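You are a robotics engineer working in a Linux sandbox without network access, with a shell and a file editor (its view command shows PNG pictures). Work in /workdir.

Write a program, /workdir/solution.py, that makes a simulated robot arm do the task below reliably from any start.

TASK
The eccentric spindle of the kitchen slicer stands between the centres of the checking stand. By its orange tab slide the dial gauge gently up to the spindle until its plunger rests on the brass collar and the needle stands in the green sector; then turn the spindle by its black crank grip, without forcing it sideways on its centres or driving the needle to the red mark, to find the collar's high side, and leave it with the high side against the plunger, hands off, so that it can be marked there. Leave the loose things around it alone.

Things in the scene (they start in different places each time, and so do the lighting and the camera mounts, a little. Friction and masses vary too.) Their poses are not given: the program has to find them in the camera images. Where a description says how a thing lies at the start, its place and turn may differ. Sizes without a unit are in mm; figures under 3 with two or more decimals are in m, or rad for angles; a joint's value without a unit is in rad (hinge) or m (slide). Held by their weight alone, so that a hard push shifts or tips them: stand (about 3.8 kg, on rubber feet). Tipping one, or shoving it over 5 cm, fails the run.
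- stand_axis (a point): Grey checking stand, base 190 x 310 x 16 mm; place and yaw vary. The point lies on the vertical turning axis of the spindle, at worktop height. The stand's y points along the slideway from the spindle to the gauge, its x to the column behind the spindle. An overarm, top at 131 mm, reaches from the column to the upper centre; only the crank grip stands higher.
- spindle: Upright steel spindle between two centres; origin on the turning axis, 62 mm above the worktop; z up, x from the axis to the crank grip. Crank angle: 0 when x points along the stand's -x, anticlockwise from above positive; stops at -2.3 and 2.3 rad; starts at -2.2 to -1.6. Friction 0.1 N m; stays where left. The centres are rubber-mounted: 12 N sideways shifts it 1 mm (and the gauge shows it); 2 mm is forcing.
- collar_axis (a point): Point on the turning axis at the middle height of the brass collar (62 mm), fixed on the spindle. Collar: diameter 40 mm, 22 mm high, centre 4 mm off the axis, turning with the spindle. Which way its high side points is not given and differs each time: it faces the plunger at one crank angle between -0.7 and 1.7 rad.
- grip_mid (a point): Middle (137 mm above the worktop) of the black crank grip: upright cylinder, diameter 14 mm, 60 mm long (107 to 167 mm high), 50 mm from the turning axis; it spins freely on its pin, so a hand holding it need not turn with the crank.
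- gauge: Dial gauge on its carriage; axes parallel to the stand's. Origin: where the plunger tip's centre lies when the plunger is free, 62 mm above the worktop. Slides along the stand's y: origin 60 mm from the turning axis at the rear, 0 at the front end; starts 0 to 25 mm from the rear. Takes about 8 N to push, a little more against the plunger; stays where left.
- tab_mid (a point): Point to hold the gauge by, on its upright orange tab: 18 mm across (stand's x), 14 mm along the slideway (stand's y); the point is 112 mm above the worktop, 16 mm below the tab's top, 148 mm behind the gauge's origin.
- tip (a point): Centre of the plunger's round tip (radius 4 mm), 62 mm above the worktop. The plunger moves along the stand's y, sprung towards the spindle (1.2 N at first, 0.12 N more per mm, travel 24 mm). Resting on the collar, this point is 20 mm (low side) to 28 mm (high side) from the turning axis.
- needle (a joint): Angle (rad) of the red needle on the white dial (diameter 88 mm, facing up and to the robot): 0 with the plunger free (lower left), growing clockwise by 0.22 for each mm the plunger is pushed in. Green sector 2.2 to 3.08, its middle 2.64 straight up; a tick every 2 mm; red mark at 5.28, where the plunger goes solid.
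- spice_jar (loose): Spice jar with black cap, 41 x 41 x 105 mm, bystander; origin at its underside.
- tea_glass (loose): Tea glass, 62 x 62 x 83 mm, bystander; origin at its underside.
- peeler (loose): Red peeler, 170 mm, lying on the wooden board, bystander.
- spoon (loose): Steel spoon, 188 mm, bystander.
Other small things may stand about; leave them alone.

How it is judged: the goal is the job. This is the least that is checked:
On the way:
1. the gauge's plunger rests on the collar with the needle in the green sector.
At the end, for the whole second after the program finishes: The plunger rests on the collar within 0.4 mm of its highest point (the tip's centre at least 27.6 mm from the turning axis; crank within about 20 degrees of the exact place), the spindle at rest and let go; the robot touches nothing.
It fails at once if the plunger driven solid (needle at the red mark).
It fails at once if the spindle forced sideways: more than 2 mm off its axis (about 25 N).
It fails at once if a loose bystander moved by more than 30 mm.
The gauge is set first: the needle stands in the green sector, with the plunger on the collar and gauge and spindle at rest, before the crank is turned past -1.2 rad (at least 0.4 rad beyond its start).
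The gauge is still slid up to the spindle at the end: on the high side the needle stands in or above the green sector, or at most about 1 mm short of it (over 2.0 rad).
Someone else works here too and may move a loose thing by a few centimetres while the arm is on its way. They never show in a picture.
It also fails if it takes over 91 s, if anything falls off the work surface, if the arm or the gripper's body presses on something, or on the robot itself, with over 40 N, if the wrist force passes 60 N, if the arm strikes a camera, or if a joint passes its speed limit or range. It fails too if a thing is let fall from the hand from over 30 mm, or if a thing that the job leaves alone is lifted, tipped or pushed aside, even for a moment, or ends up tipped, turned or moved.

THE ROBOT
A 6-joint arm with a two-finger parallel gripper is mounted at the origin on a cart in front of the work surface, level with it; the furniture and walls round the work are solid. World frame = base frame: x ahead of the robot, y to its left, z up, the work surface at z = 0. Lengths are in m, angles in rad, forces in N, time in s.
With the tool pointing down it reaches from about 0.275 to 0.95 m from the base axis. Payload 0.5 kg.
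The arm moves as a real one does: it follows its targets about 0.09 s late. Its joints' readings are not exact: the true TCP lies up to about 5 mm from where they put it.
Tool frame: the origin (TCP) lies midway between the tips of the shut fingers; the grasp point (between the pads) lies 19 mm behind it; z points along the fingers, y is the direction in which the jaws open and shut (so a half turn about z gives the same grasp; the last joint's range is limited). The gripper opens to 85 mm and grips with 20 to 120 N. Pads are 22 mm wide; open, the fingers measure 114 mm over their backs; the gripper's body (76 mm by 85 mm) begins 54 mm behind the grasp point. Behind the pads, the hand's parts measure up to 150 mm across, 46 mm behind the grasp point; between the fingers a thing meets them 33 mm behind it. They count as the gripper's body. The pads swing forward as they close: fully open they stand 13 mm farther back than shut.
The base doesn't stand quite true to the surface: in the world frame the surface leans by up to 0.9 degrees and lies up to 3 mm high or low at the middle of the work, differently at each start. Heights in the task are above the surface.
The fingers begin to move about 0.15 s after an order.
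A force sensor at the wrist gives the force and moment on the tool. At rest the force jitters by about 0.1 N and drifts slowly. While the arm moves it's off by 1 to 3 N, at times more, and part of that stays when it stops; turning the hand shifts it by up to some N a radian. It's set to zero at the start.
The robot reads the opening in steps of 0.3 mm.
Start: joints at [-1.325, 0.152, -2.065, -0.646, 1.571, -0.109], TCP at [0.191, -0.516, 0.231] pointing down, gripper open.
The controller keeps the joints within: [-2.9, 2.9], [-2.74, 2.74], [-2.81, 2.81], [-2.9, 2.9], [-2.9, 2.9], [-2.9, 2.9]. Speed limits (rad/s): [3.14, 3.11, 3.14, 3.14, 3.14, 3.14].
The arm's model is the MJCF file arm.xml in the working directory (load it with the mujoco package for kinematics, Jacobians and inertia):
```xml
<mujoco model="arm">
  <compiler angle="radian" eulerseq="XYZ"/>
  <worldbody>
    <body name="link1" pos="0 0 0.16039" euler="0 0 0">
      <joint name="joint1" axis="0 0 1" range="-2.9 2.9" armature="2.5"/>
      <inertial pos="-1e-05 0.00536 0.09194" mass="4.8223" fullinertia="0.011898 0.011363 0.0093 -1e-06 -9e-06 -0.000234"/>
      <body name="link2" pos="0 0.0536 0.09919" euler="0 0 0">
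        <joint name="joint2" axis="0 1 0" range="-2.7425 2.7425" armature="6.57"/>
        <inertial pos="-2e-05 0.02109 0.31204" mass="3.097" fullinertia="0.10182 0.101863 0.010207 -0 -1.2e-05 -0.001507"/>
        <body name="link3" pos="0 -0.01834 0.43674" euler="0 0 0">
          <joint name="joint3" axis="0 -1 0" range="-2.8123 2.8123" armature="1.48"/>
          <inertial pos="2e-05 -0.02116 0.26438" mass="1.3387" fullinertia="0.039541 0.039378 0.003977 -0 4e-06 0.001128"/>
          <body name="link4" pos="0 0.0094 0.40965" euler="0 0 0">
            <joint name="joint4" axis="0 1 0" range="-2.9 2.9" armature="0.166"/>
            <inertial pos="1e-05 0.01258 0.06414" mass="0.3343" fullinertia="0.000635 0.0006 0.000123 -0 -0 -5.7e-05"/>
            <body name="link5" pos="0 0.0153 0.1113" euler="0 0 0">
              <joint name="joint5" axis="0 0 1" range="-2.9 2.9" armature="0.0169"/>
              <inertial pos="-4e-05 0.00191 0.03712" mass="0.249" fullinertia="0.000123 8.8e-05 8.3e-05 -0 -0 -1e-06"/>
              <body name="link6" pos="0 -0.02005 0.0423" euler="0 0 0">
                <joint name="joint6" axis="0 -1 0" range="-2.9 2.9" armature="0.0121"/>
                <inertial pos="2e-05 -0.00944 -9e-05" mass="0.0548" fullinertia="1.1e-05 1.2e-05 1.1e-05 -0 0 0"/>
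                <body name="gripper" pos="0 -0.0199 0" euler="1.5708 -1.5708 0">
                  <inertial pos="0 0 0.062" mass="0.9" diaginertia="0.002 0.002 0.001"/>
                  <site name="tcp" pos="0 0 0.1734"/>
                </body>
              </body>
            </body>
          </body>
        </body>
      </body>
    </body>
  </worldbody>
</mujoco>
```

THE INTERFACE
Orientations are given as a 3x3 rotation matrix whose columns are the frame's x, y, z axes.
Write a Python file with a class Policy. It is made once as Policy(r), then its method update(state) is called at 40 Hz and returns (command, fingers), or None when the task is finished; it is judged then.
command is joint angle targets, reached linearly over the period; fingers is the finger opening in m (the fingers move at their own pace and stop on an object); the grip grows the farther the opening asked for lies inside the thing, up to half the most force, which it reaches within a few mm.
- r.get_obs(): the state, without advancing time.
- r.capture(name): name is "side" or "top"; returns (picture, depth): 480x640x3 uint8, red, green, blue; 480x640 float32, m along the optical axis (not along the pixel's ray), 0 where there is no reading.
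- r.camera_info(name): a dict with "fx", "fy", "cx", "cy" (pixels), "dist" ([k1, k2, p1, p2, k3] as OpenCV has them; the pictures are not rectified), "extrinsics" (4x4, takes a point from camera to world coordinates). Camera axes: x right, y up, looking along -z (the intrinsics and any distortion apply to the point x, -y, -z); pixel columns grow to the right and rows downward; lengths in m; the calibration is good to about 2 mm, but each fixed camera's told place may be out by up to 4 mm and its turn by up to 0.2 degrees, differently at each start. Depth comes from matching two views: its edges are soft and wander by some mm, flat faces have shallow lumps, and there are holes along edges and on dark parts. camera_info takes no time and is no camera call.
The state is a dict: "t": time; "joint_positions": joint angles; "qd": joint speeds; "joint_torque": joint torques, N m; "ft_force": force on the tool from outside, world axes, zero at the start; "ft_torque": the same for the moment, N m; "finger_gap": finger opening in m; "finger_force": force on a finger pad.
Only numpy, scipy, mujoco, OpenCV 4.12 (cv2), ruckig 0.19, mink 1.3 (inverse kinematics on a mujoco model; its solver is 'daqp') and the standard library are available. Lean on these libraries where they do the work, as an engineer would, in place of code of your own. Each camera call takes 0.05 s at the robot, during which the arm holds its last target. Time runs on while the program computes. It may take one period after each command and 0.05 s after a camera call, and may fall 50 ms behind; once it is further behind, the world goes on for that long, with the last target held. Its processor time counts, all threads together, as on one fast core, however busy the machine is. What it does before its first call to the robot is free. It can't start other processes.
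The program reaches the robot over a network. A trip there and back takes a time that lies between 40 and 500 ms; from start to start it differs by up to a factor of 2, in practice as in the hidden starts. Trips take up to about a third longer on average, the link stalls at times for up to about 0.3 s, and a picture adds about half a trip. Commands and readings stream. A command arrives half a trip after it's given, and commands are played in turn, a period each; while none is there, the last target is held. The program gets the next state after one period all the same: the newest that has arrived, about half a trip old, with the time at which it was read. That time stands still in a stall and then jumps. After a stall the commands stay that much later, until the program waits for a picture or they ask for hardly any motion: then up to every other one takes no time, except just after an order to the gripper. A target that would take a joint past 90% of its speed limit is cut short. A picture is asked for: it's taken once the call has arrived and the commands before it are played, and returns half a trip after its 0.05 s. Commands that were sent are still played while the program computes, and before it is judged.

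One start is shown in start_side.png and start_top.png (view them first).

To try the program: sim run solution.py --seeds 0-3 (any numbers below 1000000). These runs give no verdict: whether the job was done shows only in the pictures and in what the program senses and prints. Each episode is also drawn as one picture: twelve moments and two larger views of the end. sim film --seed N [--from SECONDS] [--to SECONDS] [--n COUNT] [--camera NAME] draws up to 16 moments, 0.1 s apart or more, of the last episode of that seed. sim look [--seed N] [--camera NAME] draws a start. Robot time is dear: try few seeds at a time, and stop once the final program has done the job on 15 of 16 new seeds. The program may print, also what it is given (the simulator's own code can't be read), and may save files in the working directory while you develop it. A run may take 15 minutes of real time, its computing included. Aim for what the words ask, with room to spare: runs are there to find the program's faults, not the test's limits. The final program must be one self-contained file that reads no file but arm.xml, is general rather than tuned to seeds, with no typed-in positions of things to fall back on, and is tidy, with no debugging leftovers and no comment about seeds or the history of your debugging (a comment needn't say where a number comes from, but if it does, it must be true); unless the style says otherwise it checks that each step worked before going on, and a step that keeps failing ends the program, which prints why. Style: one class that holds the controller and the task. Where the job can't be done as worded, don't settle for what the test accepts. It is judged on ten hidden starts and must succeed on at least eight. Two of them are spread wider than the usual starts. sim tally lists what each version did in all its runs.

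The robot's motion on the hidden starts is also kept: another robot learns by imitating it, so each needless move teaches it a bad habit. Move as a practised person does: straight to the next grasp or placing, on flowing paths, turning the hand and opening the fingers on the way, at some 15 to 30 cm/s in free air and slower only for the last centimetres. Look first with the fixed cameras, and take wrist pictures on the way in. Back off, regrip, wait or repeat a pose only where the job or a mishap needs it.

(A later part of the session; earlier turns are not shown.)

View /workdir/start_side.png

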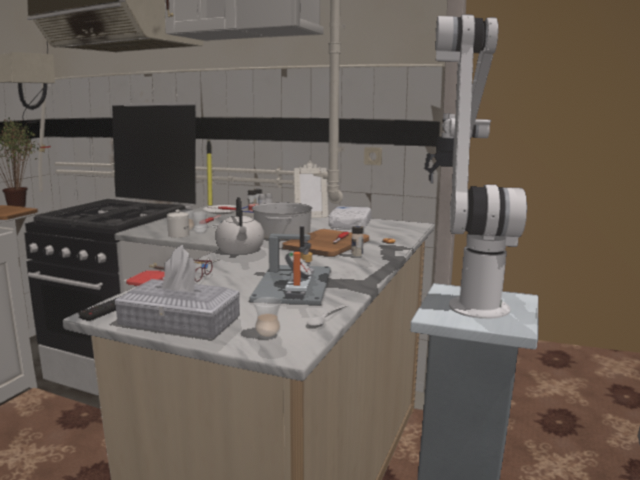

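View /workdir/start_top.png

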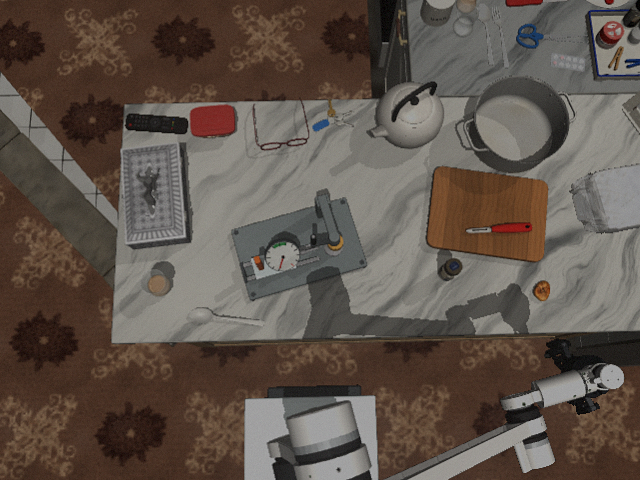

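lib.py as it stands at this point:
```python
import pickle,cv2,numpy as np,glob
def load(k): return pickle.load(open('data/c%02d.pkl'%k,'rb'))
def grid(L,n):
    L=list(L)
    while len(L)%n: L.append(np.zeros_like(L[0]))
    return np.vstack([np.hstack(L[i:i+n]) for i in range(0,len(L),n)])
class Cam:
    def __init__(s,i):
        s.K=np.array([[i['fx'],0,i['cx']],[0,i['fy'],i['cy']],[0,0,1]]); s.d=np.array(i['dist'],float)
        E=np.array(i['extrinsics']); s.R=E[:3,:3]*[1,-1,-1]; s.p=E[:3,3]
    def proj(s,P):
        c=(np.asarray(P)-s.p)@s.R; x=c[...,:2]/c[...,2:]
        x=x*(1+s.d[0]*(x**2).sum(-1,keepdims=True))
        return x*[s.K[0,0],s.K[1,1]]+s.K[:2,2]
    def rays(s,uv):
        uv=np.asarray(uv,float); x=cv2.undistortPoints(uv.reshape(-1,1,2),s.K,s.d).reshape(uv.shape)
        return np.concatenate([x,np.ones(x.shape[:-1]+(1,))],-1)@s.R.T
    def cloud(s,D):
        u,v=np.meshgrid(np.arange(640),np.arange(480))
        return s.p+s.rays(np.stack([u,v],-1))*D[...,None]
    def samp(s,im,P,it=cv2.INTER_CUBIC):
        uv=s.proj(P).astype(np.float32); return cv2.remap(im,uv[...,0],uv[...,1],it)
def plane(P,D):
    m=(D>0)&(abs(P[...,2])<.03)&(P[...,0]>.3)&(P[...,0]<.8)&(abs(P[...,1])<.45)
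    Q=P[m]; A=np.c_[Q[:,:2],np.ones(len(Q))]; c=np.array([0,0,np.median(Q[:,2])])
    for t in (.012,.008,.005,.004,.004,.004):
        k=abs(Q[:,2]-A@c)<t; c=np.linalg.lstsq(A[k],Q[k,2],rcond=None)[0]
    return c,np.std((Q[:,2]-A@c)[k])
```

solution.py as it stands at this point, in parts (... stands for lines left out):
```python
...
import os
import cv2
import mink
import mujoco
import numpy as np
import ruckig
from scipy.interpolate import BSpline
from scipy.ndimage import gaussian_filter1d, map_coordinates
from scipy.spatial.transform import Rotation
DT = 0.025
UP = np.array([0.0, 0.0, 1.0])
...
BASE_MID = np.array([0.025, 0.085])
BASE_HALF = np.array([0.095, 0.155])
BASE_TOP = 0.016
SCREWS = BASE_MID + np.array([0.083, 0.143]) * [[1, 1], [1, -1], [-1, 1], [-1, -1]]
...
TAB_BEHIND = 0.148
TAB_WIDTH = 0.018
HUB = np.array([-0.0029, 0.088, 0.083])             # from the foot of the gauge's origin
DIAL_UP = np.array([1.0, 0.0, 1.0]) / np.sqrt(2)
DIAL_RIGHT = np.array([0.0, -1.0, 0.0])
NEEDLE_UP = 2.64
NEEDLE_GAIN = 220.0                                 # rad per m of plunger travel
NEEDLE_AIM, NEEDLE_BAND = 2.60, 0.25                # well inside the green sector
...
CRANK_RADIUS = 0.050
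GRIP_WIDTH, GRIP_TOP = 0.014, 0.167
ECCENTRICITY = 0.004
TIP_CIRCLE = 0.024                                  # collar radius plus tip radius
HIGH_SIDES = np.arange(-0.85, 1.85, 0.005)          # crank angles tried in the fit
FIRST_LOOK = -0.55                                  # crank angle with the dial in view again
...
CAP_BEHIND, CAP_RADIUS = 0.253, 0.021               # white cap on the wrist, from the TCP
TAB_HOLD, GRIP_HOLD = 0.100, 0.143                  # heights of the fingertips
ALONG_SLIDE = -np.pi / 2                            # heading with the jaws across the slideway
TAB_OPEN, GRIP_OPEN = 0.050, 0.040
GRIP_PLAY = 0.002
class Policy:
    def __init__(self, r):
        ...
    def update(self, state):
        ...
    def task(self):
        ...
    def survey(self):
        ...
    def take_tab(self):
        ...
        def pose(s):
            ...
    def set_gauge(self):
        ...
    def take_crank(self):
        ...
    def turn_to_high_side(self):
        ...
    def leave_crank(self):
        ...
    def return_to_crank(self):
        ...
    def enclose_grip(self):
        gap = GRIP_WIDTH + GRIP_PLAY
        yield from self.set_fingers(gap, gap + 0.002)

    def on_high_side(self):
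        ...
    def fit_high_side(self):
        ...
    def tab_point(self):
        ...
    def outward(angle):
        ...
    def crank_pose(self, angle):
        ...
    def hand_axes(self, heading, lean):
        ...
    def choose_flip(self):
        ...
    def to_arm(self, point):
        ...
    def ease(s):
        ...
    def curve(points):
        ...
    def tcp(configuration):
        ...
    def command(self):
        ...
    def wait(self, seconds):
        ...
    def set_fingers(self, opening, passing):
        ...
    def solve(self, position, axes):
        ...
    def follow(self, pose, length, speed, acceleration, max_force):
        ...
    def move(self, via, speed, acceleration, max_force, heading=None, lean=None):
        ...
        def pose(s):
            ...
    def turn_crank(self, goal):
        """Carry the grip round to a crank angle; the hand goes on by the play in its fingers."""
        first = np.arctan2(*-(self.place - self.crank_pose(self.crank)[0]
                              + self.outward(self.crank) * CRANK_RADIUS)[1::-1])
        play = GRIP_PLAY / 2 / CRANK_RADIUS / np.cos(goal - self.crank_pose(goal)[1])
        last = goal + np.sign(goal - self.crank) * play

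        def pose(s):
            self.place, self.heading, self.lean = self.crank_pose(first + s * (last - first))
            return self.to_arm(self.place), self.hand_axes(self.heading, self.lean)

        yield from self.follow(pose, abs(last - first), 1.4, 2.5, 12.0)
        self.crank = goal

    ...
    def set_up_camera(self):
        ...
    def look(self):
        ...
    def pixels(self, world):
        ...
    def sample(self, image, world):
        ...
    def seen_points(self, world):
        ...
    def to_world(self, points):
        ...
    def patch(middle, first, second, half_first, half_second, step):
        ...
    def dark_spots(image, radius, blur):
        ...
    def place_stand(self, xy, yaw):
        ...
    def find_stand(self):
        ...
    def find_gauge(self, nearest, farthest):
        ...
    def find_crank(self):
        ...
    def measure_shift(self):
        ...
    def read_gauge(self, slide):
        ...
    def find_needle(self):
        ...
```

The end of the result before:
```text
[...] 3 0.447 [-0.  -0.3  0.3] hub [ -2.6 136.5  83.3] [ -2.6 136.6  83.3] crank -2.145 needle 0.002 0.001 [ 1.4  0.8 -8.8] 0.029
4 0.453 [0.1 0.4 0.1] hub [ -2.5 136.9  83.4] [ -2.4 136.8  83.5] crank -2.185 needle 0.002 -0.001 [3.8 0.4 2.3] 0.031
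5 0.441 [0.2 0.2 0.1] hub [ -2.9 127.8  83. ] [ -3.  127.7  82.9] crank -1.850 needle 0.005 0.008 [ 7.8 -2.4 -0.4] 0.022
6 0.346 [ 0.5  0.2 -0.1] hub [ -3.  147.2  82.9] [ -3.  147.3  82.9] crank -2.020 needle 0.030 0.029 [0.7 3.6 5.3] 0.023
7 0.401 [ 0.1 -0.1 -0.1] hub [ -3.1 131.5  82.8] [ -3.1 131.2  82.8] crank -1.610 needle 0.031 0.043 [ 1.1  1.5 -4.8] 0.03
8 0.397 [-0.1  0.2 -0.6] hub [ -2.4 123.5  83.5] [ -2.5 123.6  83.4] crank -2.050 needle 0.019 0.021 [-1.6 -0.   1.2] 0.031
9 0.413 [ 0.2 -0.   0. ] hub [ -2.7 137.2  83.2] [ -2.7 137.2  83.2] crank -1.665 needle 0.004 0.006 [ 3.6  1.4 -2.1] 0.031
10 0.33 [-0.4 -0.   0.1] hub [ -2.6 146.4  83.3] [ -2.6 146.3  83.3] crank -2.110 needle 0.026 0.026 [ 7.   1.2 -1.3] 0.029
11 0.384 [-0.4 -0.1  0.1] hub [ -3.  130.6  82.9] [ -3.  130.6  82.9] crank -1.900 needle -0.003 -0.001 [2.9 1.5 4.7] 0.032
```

```bash
cd /workdir; python - <<'E'
s=open('solution.py').read()
a=s.index("        first = np.arctan2(*-("); b=s.index("        play = GRIP_PLAY")
s=s[:a]+"        first = self.hand_angle\n"+s[b:]
s=s.replace("        self.crank = goal\n","        self.crank, self.hand_angle = goal, last\n")
s=s.replace("""        gap = GRIP_WIDTH + GRIP_PLAY
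""","""        self.hand_angle = self.crank
        gap = GRIP_WIDTH + GRIP_PLAY
""")
open('solution.py','w').write(s)
E
cat > tail.py <<'E'


import pickle as _pk, glob as _gl
_Base = Policy
class Policy(_Base):
    def __init__(s, r):
        s.log=[]; s.pics=[]; s.n=len(_gl.glob('/workdir/data/r*.pkl')); super().__init__(r)
    def look(s):
        super().look()
        s.pics.append(dict(im=s.picture.astype('u1'),D=s.depth,st=s.state,q=s.arm.q,crank=getattr(s,'crank',None)))
    def measure_shift(s):
        v=super().measure_shift(); print('run',s.n,'origin',s.origin.round(3),'yaw %.2f slide %.1f crank %.2f flip %d'%(np.arctan2(s.axes[1,0],s.axes[0,0]),s.slide*1e3,s.crank,s.flip),'shift',(v*1e3).round(1)); return v
    def read_gauge(s,sl):
        n=super().read_gauge(sl); s.pics[-1].update(needle=n,hub=s.hub.copy())
        print('t %.1f needle %.3f (%.2f mm) slide %.2f exp %.2f crank %.3f gap %.1f ff %.1f F'%(s.state['t'],n,n/.22,s.slide*1e3,sl*1e3,s.crank,s.state['finger_gap']*1e3,s.state['finger_force']),(s.state['ft_force']@s.axes).round(1)); return n
    def fit_high_side(s):
        v=super().fit_high_side(); print('    fit %.3f +- %.3f peak %.2f'%(v[0],v[1],v[2]*1e3)); return v
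    def update(s,st):
        c=super().update(st)
        if c is None:
            _pk.dump(dict(log=s.log,pics=s.pics,info=s.r.camera_info('top'),**{k:getattr(s,k,None) for k in('axes','origin','shift','readings','slide')}),open('/workdir/data/r%03d.pkl'%s.n,'wb'))
        else: s.log.append((st,c))
        return c
E
cat > go.sh <<'E'
cd /workdir; cat solution.py tail.py > dbg.py; sim run dbg.py --seeds $1
E
sh go.sh 0; ls pics
```

```text
seed 0: ran (14.75 s, 0.07 s of it while the program computed)
  peaks (forces smoothed over 0.04 s; joint_speed as a share of its limit): {'wrist_N': 12.92, 'joint_speed': 0.28}
  printed:
    run 0 origin [ 0.592 -0.013 -0.001] yaw 0.29 slide 45.2 crank -1.73 flip 1 shift [-6.   2.7  3.6]
    t 6.9 needle 1.529 (6.95 mm) slide 18.40 exp 12.18 crank -1.730 gap 16.9 ff 49.1 F [ 2.3 10.2 -5.7]
    t 7.9 needle 2.405 (10.93 mm) slide 13.47 exp 13.53 crank -1.730 gap 16.9 ff 49.2 F [ 2.8 10.9 -5.8]
    t 12.0 needle 3.020 (13.73 mm) slide 13.47 exp 13.47 crank -0.550 gap 16.1 ff 0.0 F [-0.2 -0.1 -0.1]
        fit -0.535 +- 0.054 peak 13.75
    t 13.4 needle 3.032 (13.78 mm) slide 13.47 exp 13.47 crank -0.550 gap 40.0 ff 0.0 F [-0.4 -0.1 -0. ]
        fit -0.530 +- 0.049 peak 13.77
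    Needle at 3.03 rad, crank at -0.55 rad, high side at -0.53 rad
seed 0 drawn, picture: /workdir/pics/film_13_0.png
1 run
film_13_0.png
look_1.png
```

View /workdir/pics/film_13_0.png

```bash
cd /workdir; cat > pl.py <<'E'
from lib import *
import sys,mujoco
m=mujoco.MjModel.from_xml_path('arm.xml'); dd=mujoco.MjData(m)
def fk(q): dd.qpos[:]=q; mujoco.mj_kinematics(m,dd); return dd.site_xpos[0].copy()
r=pickle.load(open('data/r%03d.pkl'%int(sys.argv[1]),'rb')); A,o=r['axes'],r['origin']; c=Cam(r['info'])
st=int(sys.argv[2]) if len(sys.argv)>2 else 4
for s,(q,f) in r['log'][::st]:
    g=lambda q:((fk(q)-o-r['shift'])@A*1e3).round(1)
    print('%.2f'%s['t'],g(q),g(s['joint_positions']),(s['ft_force']@A).round(1),'%.1f %.1f %.0f q6 %.2f'%(f*1e3,s['finger_gap']*1e3,s['finger_force'],q[5]))
u,v=c.proj(o+A@[0,.08,.1]).astype(int)
cv2.imwrite('t.png',grid([cv2.resize(p['im'][v-65:v+65,u-80:u+80],None,fx=4,fy=4,interpolation=cv2.INTER_CUBIC) for p in r['pics']],3)[...,::-1])
E
python pl.py 0
```

View /workdir/t.png

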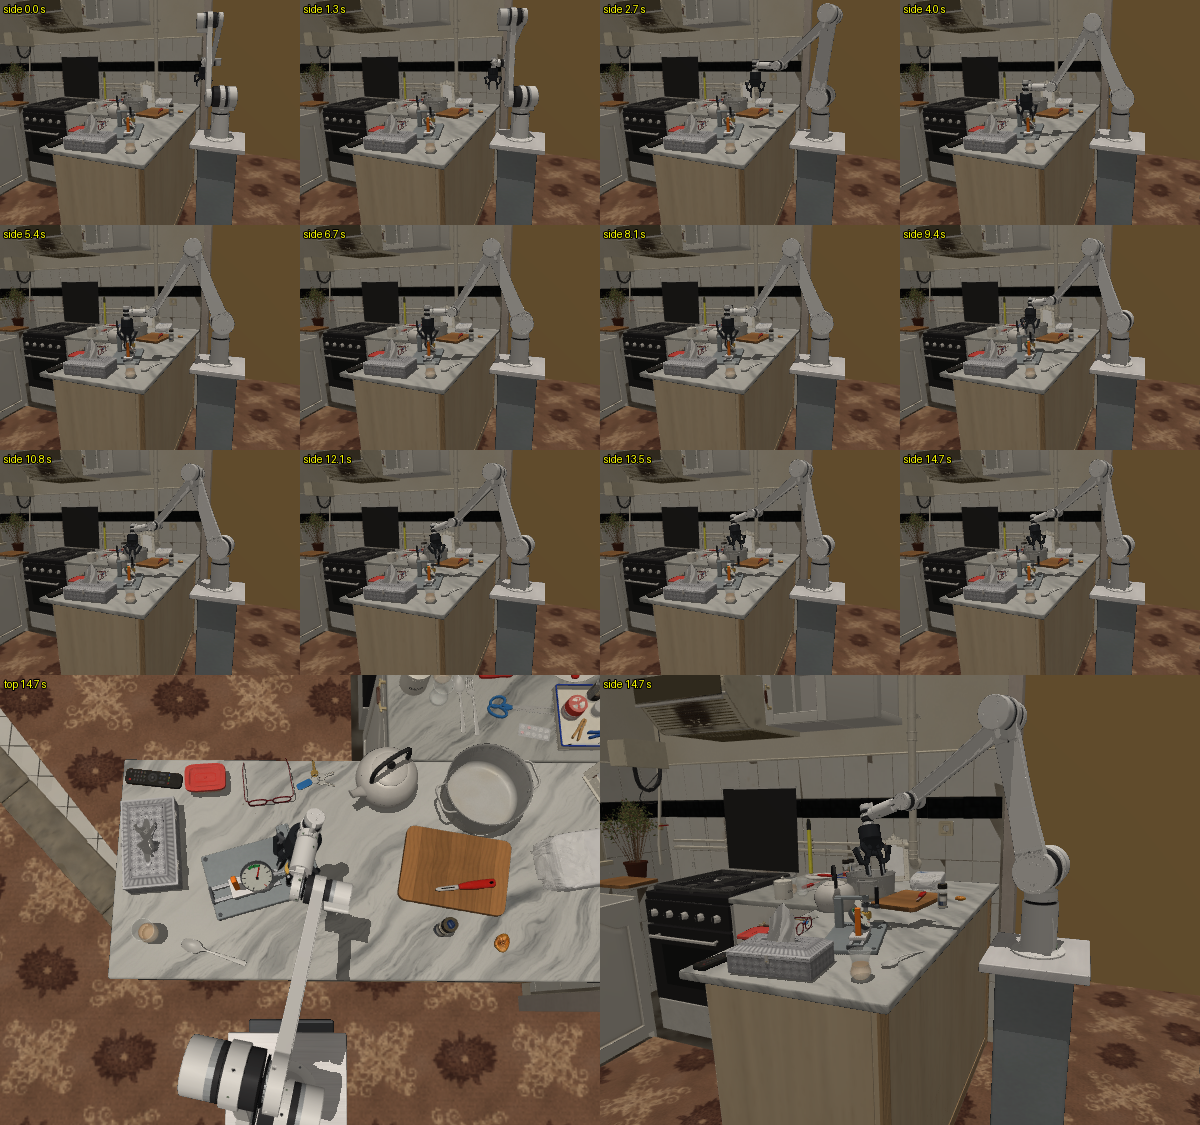

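```text
0.00 [-523.6 -368.3  230.5] [-523.6 -368.3  230.5] [0. 0. 0.] 50.0 85.3 0 q6 -0.11
0.27 [-523.  -367.7  230.5] [-523.6 -368.3  230.5] [-0.  -0.1 -0. ] 50.0 85.3 0 q6 -0.11
0.42 [-520.3 -364.9  230.4] [-523.6 -368.3  230.5] [-0.1  0.  -0.1] 50.0 85.3 0 q6 -0.10
0.51 [-514.7 -358.9  230.3] [-523.6 -368.3  230.5] [-0.   0.1 -0.3] 50.0 79.7 0 q6 -0.09
0.61 [-506.1 -349.9  230.2] [-523.1 -368.3  230.7] [-0.4 -0.3  0.1] 50.0 66.3 0 q6 -0.08
0.71 [-494.6 -337.8  230. ] [-519.2 -364.6  230.9] [-1.  -0.6  0. ] 50.0 51.7 0 q6 -0.06
0.82 [-480.1 -322.5  229.8] [-510.8 -355.2  230.4] [-1.1 -0.3  0.2] 50.0 49.9 0 q6 -0.03
0.92 [-462.8 -304.2  229.4] [-500.  -343.5  230.2] [-0.5 -0.5 -0.6] 50.0 49.9 0 q6 0.01
1.01 [-443.5 -283.9  229.1] [-487.7 -330.5  230.1] [ 0.1 -0.2 -0.3] 50.0 49.9 0 q6 0.06
1.12 [-423.8 -263.2  228.8] [-470.2 -312.1  229.8] [-0.7  0.3 -0. ] 50.0 49.9 0 q6 0.11
1.22 [-404.1 -242.4  228.4] [-451.6 -292.5  229.5] [ 0.4 -0.1 -0.6] 50.0 49.9 0 q6 0.16
1.32 [-384.4 -221.6  228. ] [-432.  -271.7  229.3] [-0.9  0.2 -0.5] 50.0 49.9 0 q6 0.22
1.42 [-364.7 -200.9  227.6] [-412.3 -251.2  229.2] [-0.4  0.1 -0.7] 50.0 49.9 0 q6 0.28
1.52 [-345.  -180.1  227.2] [-390.9 -229.2  229.3] [-0.4  0.5  0.3] 50.0 49.9 0 q6 0.35
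1.62 [-325.3 -159.4  226.7] [-372.9 -210.3  229. ] [-0.2  0.5  0.4] 50.0 49.9 0 q6 0.41
1.72 [-305.6 -138.6  226.2] [-353.2 -189.5  228.6] [ 0.6  0.7 -0.1] 50.0 49.9 0 q6 0.48
1.82 [-286.  -117.9  225.7] [-333.5 -168.7  228.2] [-0.2  0.2 -0.6] 50.0 49.9 0 q6 0.56
1.92 [-266.3  -97.1  225.1] [-313.8 -148.   227.7] [ 0.5 -0.3  0.3] 50.0 49.9 0 q6 0.63
2.02 [-246.6  -76.4  224.4] [-294.1 -127.2  227.2] [-0.1 -0.2  0.1] 50.0 49.9 0 q6 0.71
2.12 [-226.9  -55.6  223.6] [-274.4 -106.4  226.6] [-0.5 -0.1  0.6] 50.0 49.9 0 q6 0.78
2.22 [-207.2  -34.9  222.7] [-255.   -85.3  226.2] [-0.8 -0.5  0.1] 50.0 49.9 0 q6 0.85
2.32 [-187.5  -14.1  221.7] [-236.8  -63.1  225.3] [-0.   0.8  1.2] 50.0 49.9 0 q6 0.93
2.42 [-167.8    6.6  220.5] [-216.8  -39.5  223. ] [-0.1  0.2 -0.7] 50.0 49.9 0 q6 1.00
2.52 [-148.2   27.4  219. ] [-198.9  -20.7  222.2] [-0.6 -0.1 -0.2] 50.0 49.9 0 q6 1.07
2.62 [-128.5   48.1  217.3] [-1.793e+02 -2.000e-01  2.212e+02] [-0.2 -0.1 -0.2] 50.0 49.9 0 q6 1.13
2.73 [-108.9   68.8  215. ] [-158.2   22.1  219.8] [ 0.5  0.3 -1. ] 50.0 49.9 0 q6 1.19
2.83 [-89.3  89.4 212.2] [-138.7   42.6  218.3] [-0.1  0.4  0.1] 50.0 49.9 0 q6 1.25
2.92 [-69.8 110.  208.4] [-119.1   63.1  216.4] [ 0.7 -0.5 -0.1] 50.0 49.9 0 q6 1.30
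3.01 [-50.4 130.4 203.2] [-102.8   80.2  214.4] [-1.2 -0.7  0.3] 50.0 49.9 0 q6 1.35
3.12 [-31.5 150.4 195.4] [-81.7 102.4 211. ] [ 0.3 -0.2 -0.2] 50.0 49.9 0 q6 1.40
3.21 [-14.  168.8 182.9] [-63.8 121.  207.2] [-0.5 -0.4  0.1] 50.0 49.9 0 q6 1.44
3.32 [ -1.8 181.6 164. ] [-42.9 142.7 200.6] [ 0.3 -1.2  0.2] 50.0 49.9 0 q6 1.46
3.42 [  3.2 186.9 143.3] [-24.2 161.9 191.1] [-0.5  0.3  1. ] 50.0 49.9 0 q6 1.47
3.52 [  4.6 188.4 125.6] [ -8.7 177.6 175.6] [1.1 0.9 0.1] 50.0 49.9 0 q6 1.48
3.62 [  4.9 188.8 112.1] [ -0.3 186.8 152.7] [-0.4  0.6 -1.6] 50.0 49.9 0 q6 1.48
3.72 [  5.  188.8 102.9] [  4.1 189.  136.4] [ 0.1  0.2 -0.2] 50.0 49.9 0 q6 1.48
3.82 [  5.  188.8  97.9] [  5.3 189.5 121.3] [ 0.8 -0.  -0.3] 50.0 49.9 0 q6 1.48
3.92 [  5.  188.8  96.5] [  5.2 189.5 109.2] [-0.3  0.3 -0.5] 50.0 49.9 0 q6 1.48
4.02 [  5.  188.8  96.4] [  5.2 189.5 102.2] [-0.1  0.6 -0.2] 50.0 49.9 0 q6 1.48
4.28 [  5.  188.8  96.5] [  5.2 189.5  97.7] [ 0.1  0.  -0.1] 32.0 49.9 0 q6 1.48
4.38 [  4.2 189.5  97. ] [  5.2 189.5  97.6] [0.1 0.1 0.1] 32.0 49.9 0 q6 1.48
4.49 [  2.2 191.2  98.4] [  5.1 189.6  97.1] [ 0.   0.2 -0.2] 32.0 49.9 0 q6 1.48
4.59 [  0.5 192.8  99.7] [  4.3 189.6  96.5] [ 0.5  0.  -0.1] 32.0 36.8 0 q6 1.48
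4.67 [  0.  193.2 100. ] [  2.3 190.   95.5] [ 0.  -0.2 -0.5] 32.0 32.1 0 q6 1.49
4.78 [  0.  193.2 100. ] [  0.3 191.6  97.1] [-0.3 -0.  -0.3] 16.0 32.1 0 q6 1.49
4.89 [  0.  193.2 100. ] [1.000e-01 1.926e+02 9.920e+01] [ 0.2  0.  -0. ] 16.0 32.1 0 q6 1.49
4.98 [  0.  193.2 100. ] [1.000e-01 1.928e+02 9.960e+01] [ 0.2  0.1 -0.3] 16.0 32.1 0 q6 1.49
5.08 [ -0.  193.2 100. ] [ -0.2 193.   99.5] [-11.7   0.5  10.7] 16.0 18.7 8 q6 1.49
5.18 [ -0. 193. 100.] [ -0.6 193.   99.7] [-1.5 -2.   0. ] 16.0 16.9 49 q6 1.49
5.28 [ -0.  192.3 100. ] [ -0.5 193.   99.7] [-1.6 -2.   0.1] 16.0 16.9 49 q6 1.48
5.38 [ -0.  190.8 100. ] [ -0.5 193.   99.7] [-1.5 -2.   0.3] 16.0 16.9 49 q6 1.48
5.49 [ -0.  188.5 100. ] [ -0.5 193.   99.7] [-1.6 -2.2  0.4] 16.0 16.9 49 q6 1.48
5.59 [ -0.  185.4 100. ] [ -0.5 193.   99.7] [-2.4  0.3  0.7] 16.0 16.9 49 q6 1.47
5.68 [ -0.  181.7 100. ] [ -0.5 192.9  99.7] [-5.7  8.6  4.8] 16.0 16.9 50 q6 1.46
5.78 [ -0.  177.7 100. ] [ -0.4 190.8  99.7] [-6.9  8.6  5.1] 16.0 16.9 50 q6 1.46
5.88 [ -0.  173.7 100. ] [ -0.4 187.3  99.7] [-6.3  8.7  5.5] 16.0 16.9 50 q6 1.45
5.98 [ -0.  169.8 100. ] [ -0.4 183.3  99.7] [-5.9  9.1  4.4] 16.0 16.9 50 q6 1.44
6.08 [ -0.  166.3 100. ] [ -0.4 179.4  99.7] [-4.5  9.3  2.1] 16.0 16.9 50 q6 1.44
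6.17 [ -0.  163.6 100. ] [ -0.4 175.8  99.8] [-2.9  8.9  0.6] 16.0 16.9 49 q6 1.43
6.28 [ -0.  161.7 100. ] [ -0.4 172.2  99.8] [-1.4 10.2 -1.8] 16.0 16.9 49 q6 1.43
6.39 [ -0.  160.6 100. ] [ -0.4 169.5  99.8] [ 1.3 10.  -4. ] 16.0 16.9 49 q6 1.43
6.48 [  0.  160.2 100. ] [ -0.4 167.8  99.8] [ 2.8 10.3 -5.6] 16.0 16.9 49 q6 1.43
6.58 [ -0.  160.2 100. ] [ -0.4 166.6  99.8] [ 4.2 10.2 -6.7] 16.0 16.9 49 q6 1.43
6.68 [ -0.  160.2 100. ] [ -0.5 166.2  99.8] [ 2.5 10.1 -5.5] 16.0 16.9 49 q6 1.43
6.96 [ -0.  160.1 100. ] [ -0.5 166.1  99.8] [ 2.4 10.4 -5.7] 16.0 16.9 49 q6 1.43
7.08 [ -0.  159.8 100. ] [ -0.5 166.1  99.8] [ 2.4 10.3 -5.6] 16.0 16.9 49 q6 1.43
7.17 [ -0.  158.8 100. ] [ -0.5 166.1  99.8] [ 2.4 10.3 -5.6] 16.0 16.9 49 q6 1.42
7.27 [ -0.  157.4 100. ] [ -0.5 165.8  99.8] [ 2.5 10.7 -6. ] 16.0 16.9 49 q6 1.42
7.37 [ -0.  156.2 100. ] [ -0.5 164.9  99.8] [ 4.  10.7 -7. ] 16.0 16.9 49 q6 1.42
7.47 [ -0.  155.5 100. ] [ -0.6 163.5  99.8] [ 3.  10.8 -5.7] 16.0 16.9 49 q6 1.42
7.58 [  0.  155.3 100. ] [ -0.6 162.3  99.8] [ 2.9 10.8 -5.8] 16.0 16.9 49 q6 1.42
7.67 [  0.  155.3 100. ] [ -0.7 161.7  99.8] [ 2.4 10.8 -5.8] 16.0 16.9 49 q6 1.42
7.78 [  0.  155.3 100. ] [ -0.7 161.5  99.8] [ 2.8 10.8 -5.8] 40.0 16.9 49 q6 1.42
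8.05 [  0.  155.3 100. ] [ -0.6 161.5  99.8] [ 2.9 10.9 -6. ] 40.0 16.9 49 q6 1.42
8.16 [  0.  155.3 100. ] [ -0.6 161.5  99.8] [ 2.8 10.7 -5.8] 40.0 16.9 49 q6 1.42
8.26 [  0.  155.3 100. ] [ -0.8 159.1  99.9] [ 0.1 -0.2 -0.7] 40.0 26.6 0 q6 1.42
8.35 [  0.  155.3 100.8] [ -0.9 157.4  99.9] [-0.7 -0.1 -0.3] 40.0 39.4 0 q6 1.42
8.45 [  0.  155.3 104.5] [ -0.9 156.4 100. ] [-0.2  0.3  0. ] 40.0 40.0 0 q6 1.42
8.55 [  0.  155.2 112.1] [ -1.  155.9  99.9] [ 0.1  0.2 -0. ] 40.0 40.0 0 q6 1.42
8.64 [1.000e-01 1.545e+02 1.237e+02] [ -2.  155.8 100.9] [-0.3 -0.3 -0.9] 40.0 40.0 0 q6 1.42
8.75 [  1.  148.6 137.8] [ -1.5 155.5 109. ] [ 0.4  0.1 -0.6] 40.0 40.0 0 q6 1.40
8.85 [  3.6 131.8 145.2] [ -0.6 154.4 121.5] [-0.4  0.7 -0.9] 40.0 40.0 0 q6 1.34
8.95 [  5.7 112.1 146.6] [  0.6 150.2 136.2] [-1.4  1.5 -0.1] 40.0 40.0 0 q6 1.27
9.04 [  7.   93.3 146.1] [  3.6 136.9 146.4] [-0.3  0.9  1.7] 40.0 40.0 0 q6 1.20
9.15 [  7.6  77.8 145.1] [  6.3 115.  151.3] [ 0.5 -0.1  1.1] 40.0 40.0 0 q6 1.15
9.25 [  7.8  66.2 144.1] [  7.7  94.6 151.8] [ 0.1 -0.6  0.5] 40.0 40.0 0 q6 1.11
9.35 [  7.9  58.6 143.4] [  8.2  77.6 150.1] [ 0.3 -0.8 -0.1] 40.0 40.0 0 q6 1.10
9.45 [  7.9  54.9 143.1] [  8.4  65.4 148.6] [ 0.1 -0.5  0.4] 40.0 40.0 0 q6 1.09
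9.53 [  7.9  54.2 143. ] [  8.5  59.  147.4] [ 0.3 -0.5 -0.1] 40.0 40.0 0 q6 1.09
9.64 [  7.9  54.2 143. ] [  8.2  55.6 145.4] [ 0.4 -0.5  0.3] 16.0 40.0 0 q6 1.09
9.75 [  7.9  54.2 143. ] [  7.9  54.8 144.1] [-0.2 -0.2  0.2] 16.0 40.0 0 q6 1.09
9.86 [  7.9  54.2 143. ] [  7.9  54.6 143.6] [-0.2  0.1  0.2] 16.0 40.0 0 q6 1.09
9.96 [  7.9  54.2 143. ] [  8.   54.6 143.4] [ 0.1 -0.   0.3] 16.0 28.0 0 q6 1.09
10.05 [  7.9  54.2 143. ] [  8.   54.5 143.2] [-0.1  0.1  0.2] 16.0 16.4 0 q6 1.09
10.14 [  7.7  54.2 143. ] [  7.9  54.3 143.1] [-0.   0.2  0.3] 16.0 16.1 0 q6 1.09
10.25 [  6.6  54.4 143. ] [  7.9  54.3 143.1] [-0.1  0.1  0.5] 16.0 16.1 0 q6 1.09
10.35 [  4.2  54.6 143. ] [  7.9  54.1 143.1] [ 0.1 -0.   0.2] 16.0 16.1 0 q6 1.09
10.45 [  0.6  54.8 143. ] [  7.9  53.9 143.1] [0.1 0.3 0.1] 16.0 16.1 0 q6 1.08
10.55 [ -4.2  54.6 143. ] [  6.9  53.6 142.5] [ 0.6 -0.   0.5] 16.0 16.1 0 q6 1.07
10.65 [-10.2  53.8 143. ] [  3.8  54.2 142.4] [ 4.2 -0.  -0.1] 16.0 16.1 2 q6 1.06
10.76 [-16.8  52.  143. ] [ -2.3  54.9 142.4] [ 3.5  0.1 -0.6] 16.0 16.1 2 q6 1.03
10.85 [-23.4  49.2 143. ] [ -8.2  54.3 142.5] [ 3.7  0.4 -3.6] 16.0 16.1 2 q6 0.98
10.96 [-29.6  45.6 143. ] [-15.7  52.5 142.5] [ 4.5  0.4 -3.7] 16.0 16.1 2 q6 0.90
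11.05 [-35.   41.4 143. ] [-22.   50.2 142.5] [ 4.7  0.6 -3.9] 16.0 16.1 2 q6 0.81
11.15 [-39.2  37.4 143. ] [-28.9  47.4 142.1] [3.9 0.6 3.2] 16.0 16.1 2 q6 0.72
11.26 [-42.2  34.  143. ] [-35.5  43.3 142.2] [3.8 0.3 2.2] 16.0 16.1 2 q6 0.65
11.35 [-44.1  31.5 143. ] [-39.8  39.6 142.3] [ 4.1  0.9 -0.9] 16.0 16.1 2 q6 0.59
11.45 [-45.1  29.9 143. ] [-43.9  36.4 142.5] [ 3.8  1.1 -4.8] 16.0 16.1 2 q6 0.56
11.55 [-45.5  29.4 143. ] [-46.3  33.7 143.3] [ 3.4  1.9 -3.6] 16.0 16.1 2 q6 0.55
11.65 [-45.5  29.3 143. ] [-47.6  31.6 143.8] [ 3.1  2.1 -3. ] 16.0 16.1 2 q6 0.55
11.75 [-45.5  29.3 143. ] [-47.7  30.2 143.7] [ 2.   1.4 -1.9] 16.0 16.1 1 q6 0.55
12.05 [-45.5  29.3 143. ] [-46.3  28.7 143.1] [-0.3  0.2 -0. ] 40.0 16.1 0 q6 0.55
12.15 [-45.5  29.3 143. ] [-46.1  28.6 143. ] [-0.1  0.1  0.1] 40.0 16.1 0 q6 0.55
12.25 [-45.5  29.3 143. ] [-46.   28.5 143. ] [-0.1  0.3  0.1] 40.0 17.5 0 q6 0.55
12.36 [-45.5  29.3 143.2] [-45.9  28.5 143. ] [-0.1  0.1 -0. ] 40.0 33.0 0 q6 0.55
12.45 [-45.5  29.3 145.5] [-45.9  28.5 143. ] [-0.3  0.2  0.2] 40.0 40.0 0 q6 0.55
12.54 [-45.5  29.3 152.2] [-45.9  28.5 143. ] [-0.2  0.2  0.1] 40.0 40.0 0 q6 0.55
12.65 [-45.5  29.3 163.2] [-46.4  28.8 143.2] [ 0.   0.2 -0. ] 40.0 40.0 0 q6 0.55
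12.76 [-45.5  29.3 176.3] [-47.1  29.2 148.1] [-0.4  0.2 -0.5] 40.0 40.0 0 q6 0.55
12.85 [-45.5  29.3 188.8] [-46.6  29.1 159.4] [-0.7  0.2 -0.2] 40.0 40.0 0 q6 0.55
12.95 [-45.5  29.3 197.8] [-45.6  28.9 174.4] [-0.4 -0.2  0.5] 40.0 40.0 0 q6 0.55
13.05 [-45.5  29.3 202.1] [-45.2  28.8 187.8] [-0.2 -0.2  0.5] 40.0 40.0 0 q6 0.55
13.15 [-45.5  29.3 203. ] [-45.   28.8 197.6] [ 0.2 -0.2  0.4] 40.0 40.0 0 q6 0.55
```

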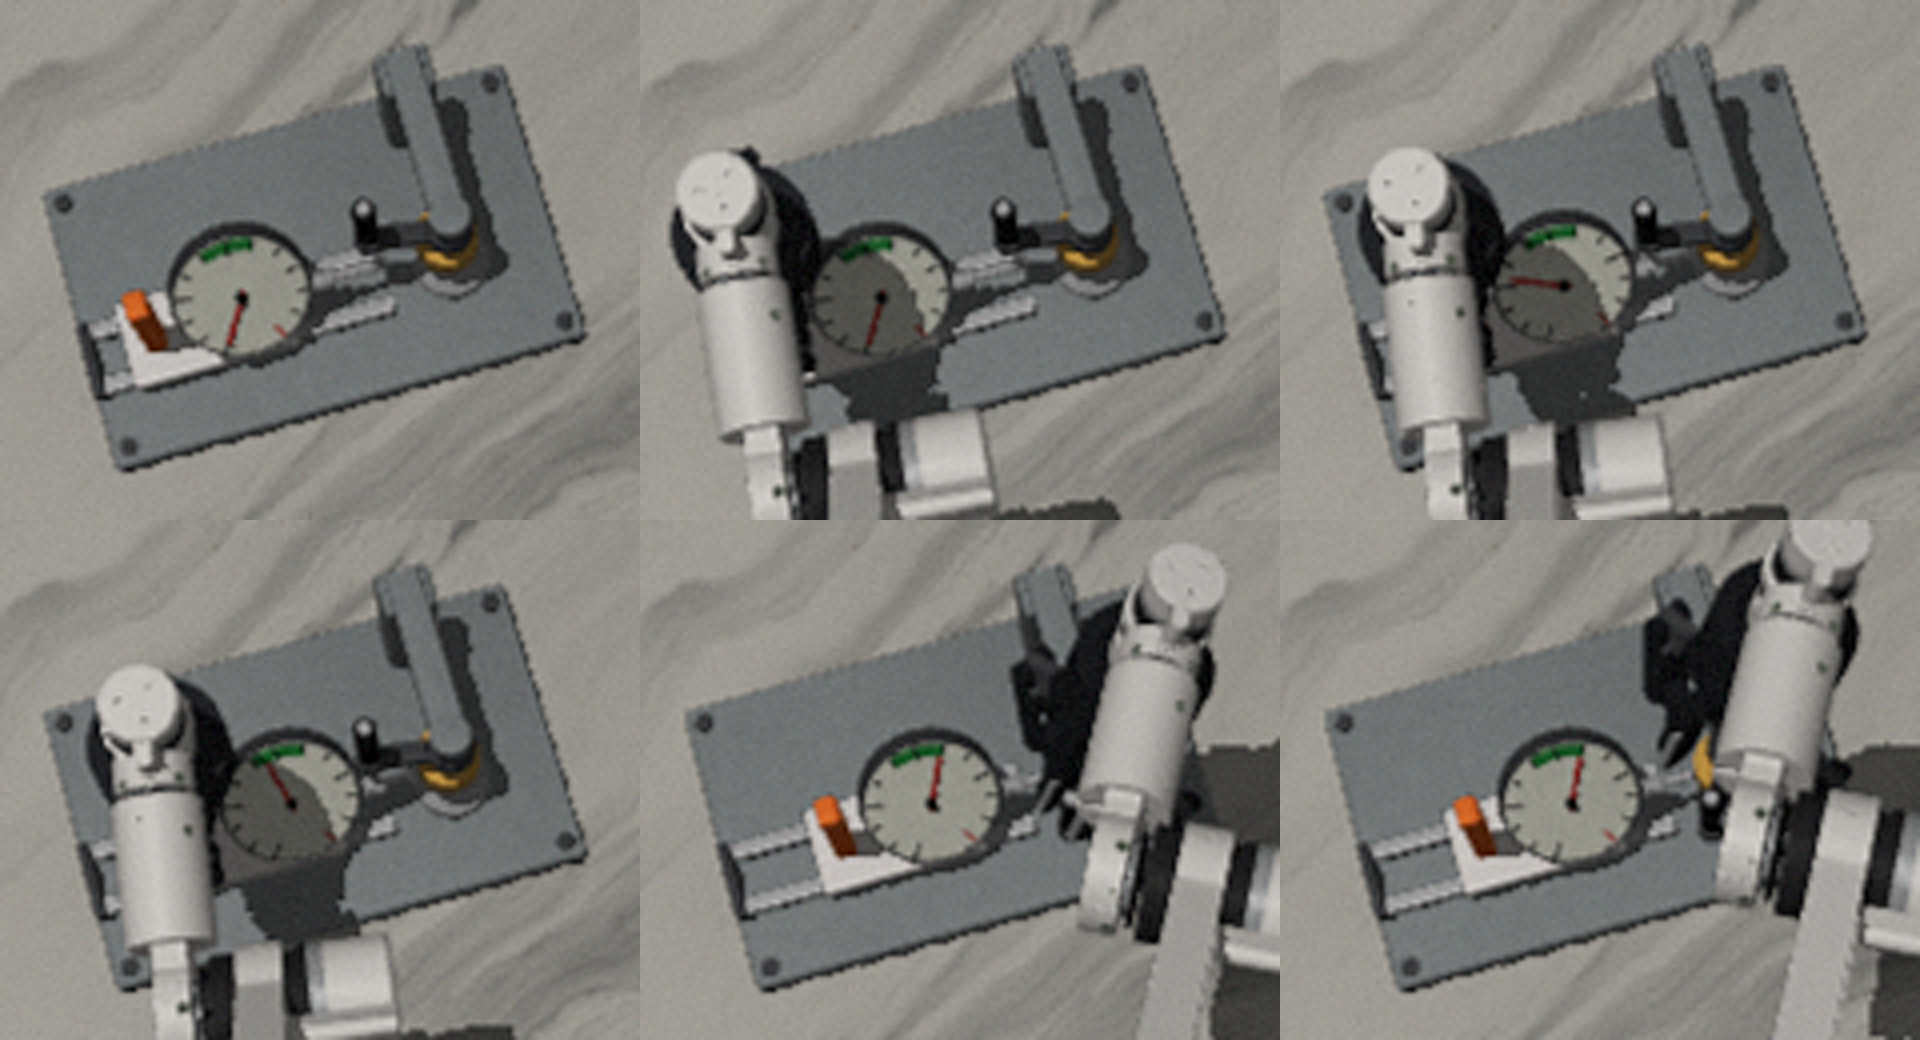

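```bash
cd /workdir; cat > cr.py <<'E'
from lib import *
import sys
for k in sys.argv[1:]:
  r=pickle.load(open('data/r%03d.pkl'%int(k),'rb')); A,o=r['axes'],r['origin']; c=Cam(r['info'])
  def pat(im,p,h=.012):
    X,Y=np.meshgrid(np.arange(-h,h,.0005),np.arange(-h,h,.0005),indexing='ij'); return c.samp(im.astype('f4').mean(2),o+(np.stack([X,Y,0*X],-1)+p)@A.T)
  for p in r['pics'][1:]:
    s=''
    for q in([.108,-.058,.016],[-.058,-.058,.016],[.108,.228,.016],[.5*.2,0,.131],[.2,-.2,0]):
        a=pat(r['pics'][0]['im'],q,.02); b=pat(p['im'],q,.02); W=np.eye(2,3,dtype='f4')
        try: cc,W=cv2.findTransformECC(a,b,W,cv2.MOTION_TRANSLATION); s+=' (%5.2f %5.2f)'%(W[1,2]/2,W[0,2]/2) if cc>.9 else ' (     -     )'
        except Exception: s+=' (     -     )'
    print(k,s,(p.get('hub',np.zeros(3))*1e3).round(1))
E
python cr.py 0
```

```text
0  (-0.01  0.03) ( 0.01  0.03) (     -     ) (-0.05 -0.01) (     -     ) [0. 0. 0.]
0  ( 0.14 -0.06) ( 0.02 -0.11) (     -     ) ( 0.04 -0.18) (     -     ) [ -2.2 106.4  83.7]
0  ( 0.40 -0.47) (-0.09 -0.64) (     -     ) ( 0.51 -0.56) (     -     ) [ -2.5 101.5  83.4]
0  (     -     ) (     -     ) ( 0.09 -0.62) ( 0.46 -0.54) (     -     ) [ -2.5 101.5  83.4]
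0  (     -     ) (     -     ) ( 0.05 -0.64) (     -     ) (     -     ) [ -2.5 101.5  83.4]
```

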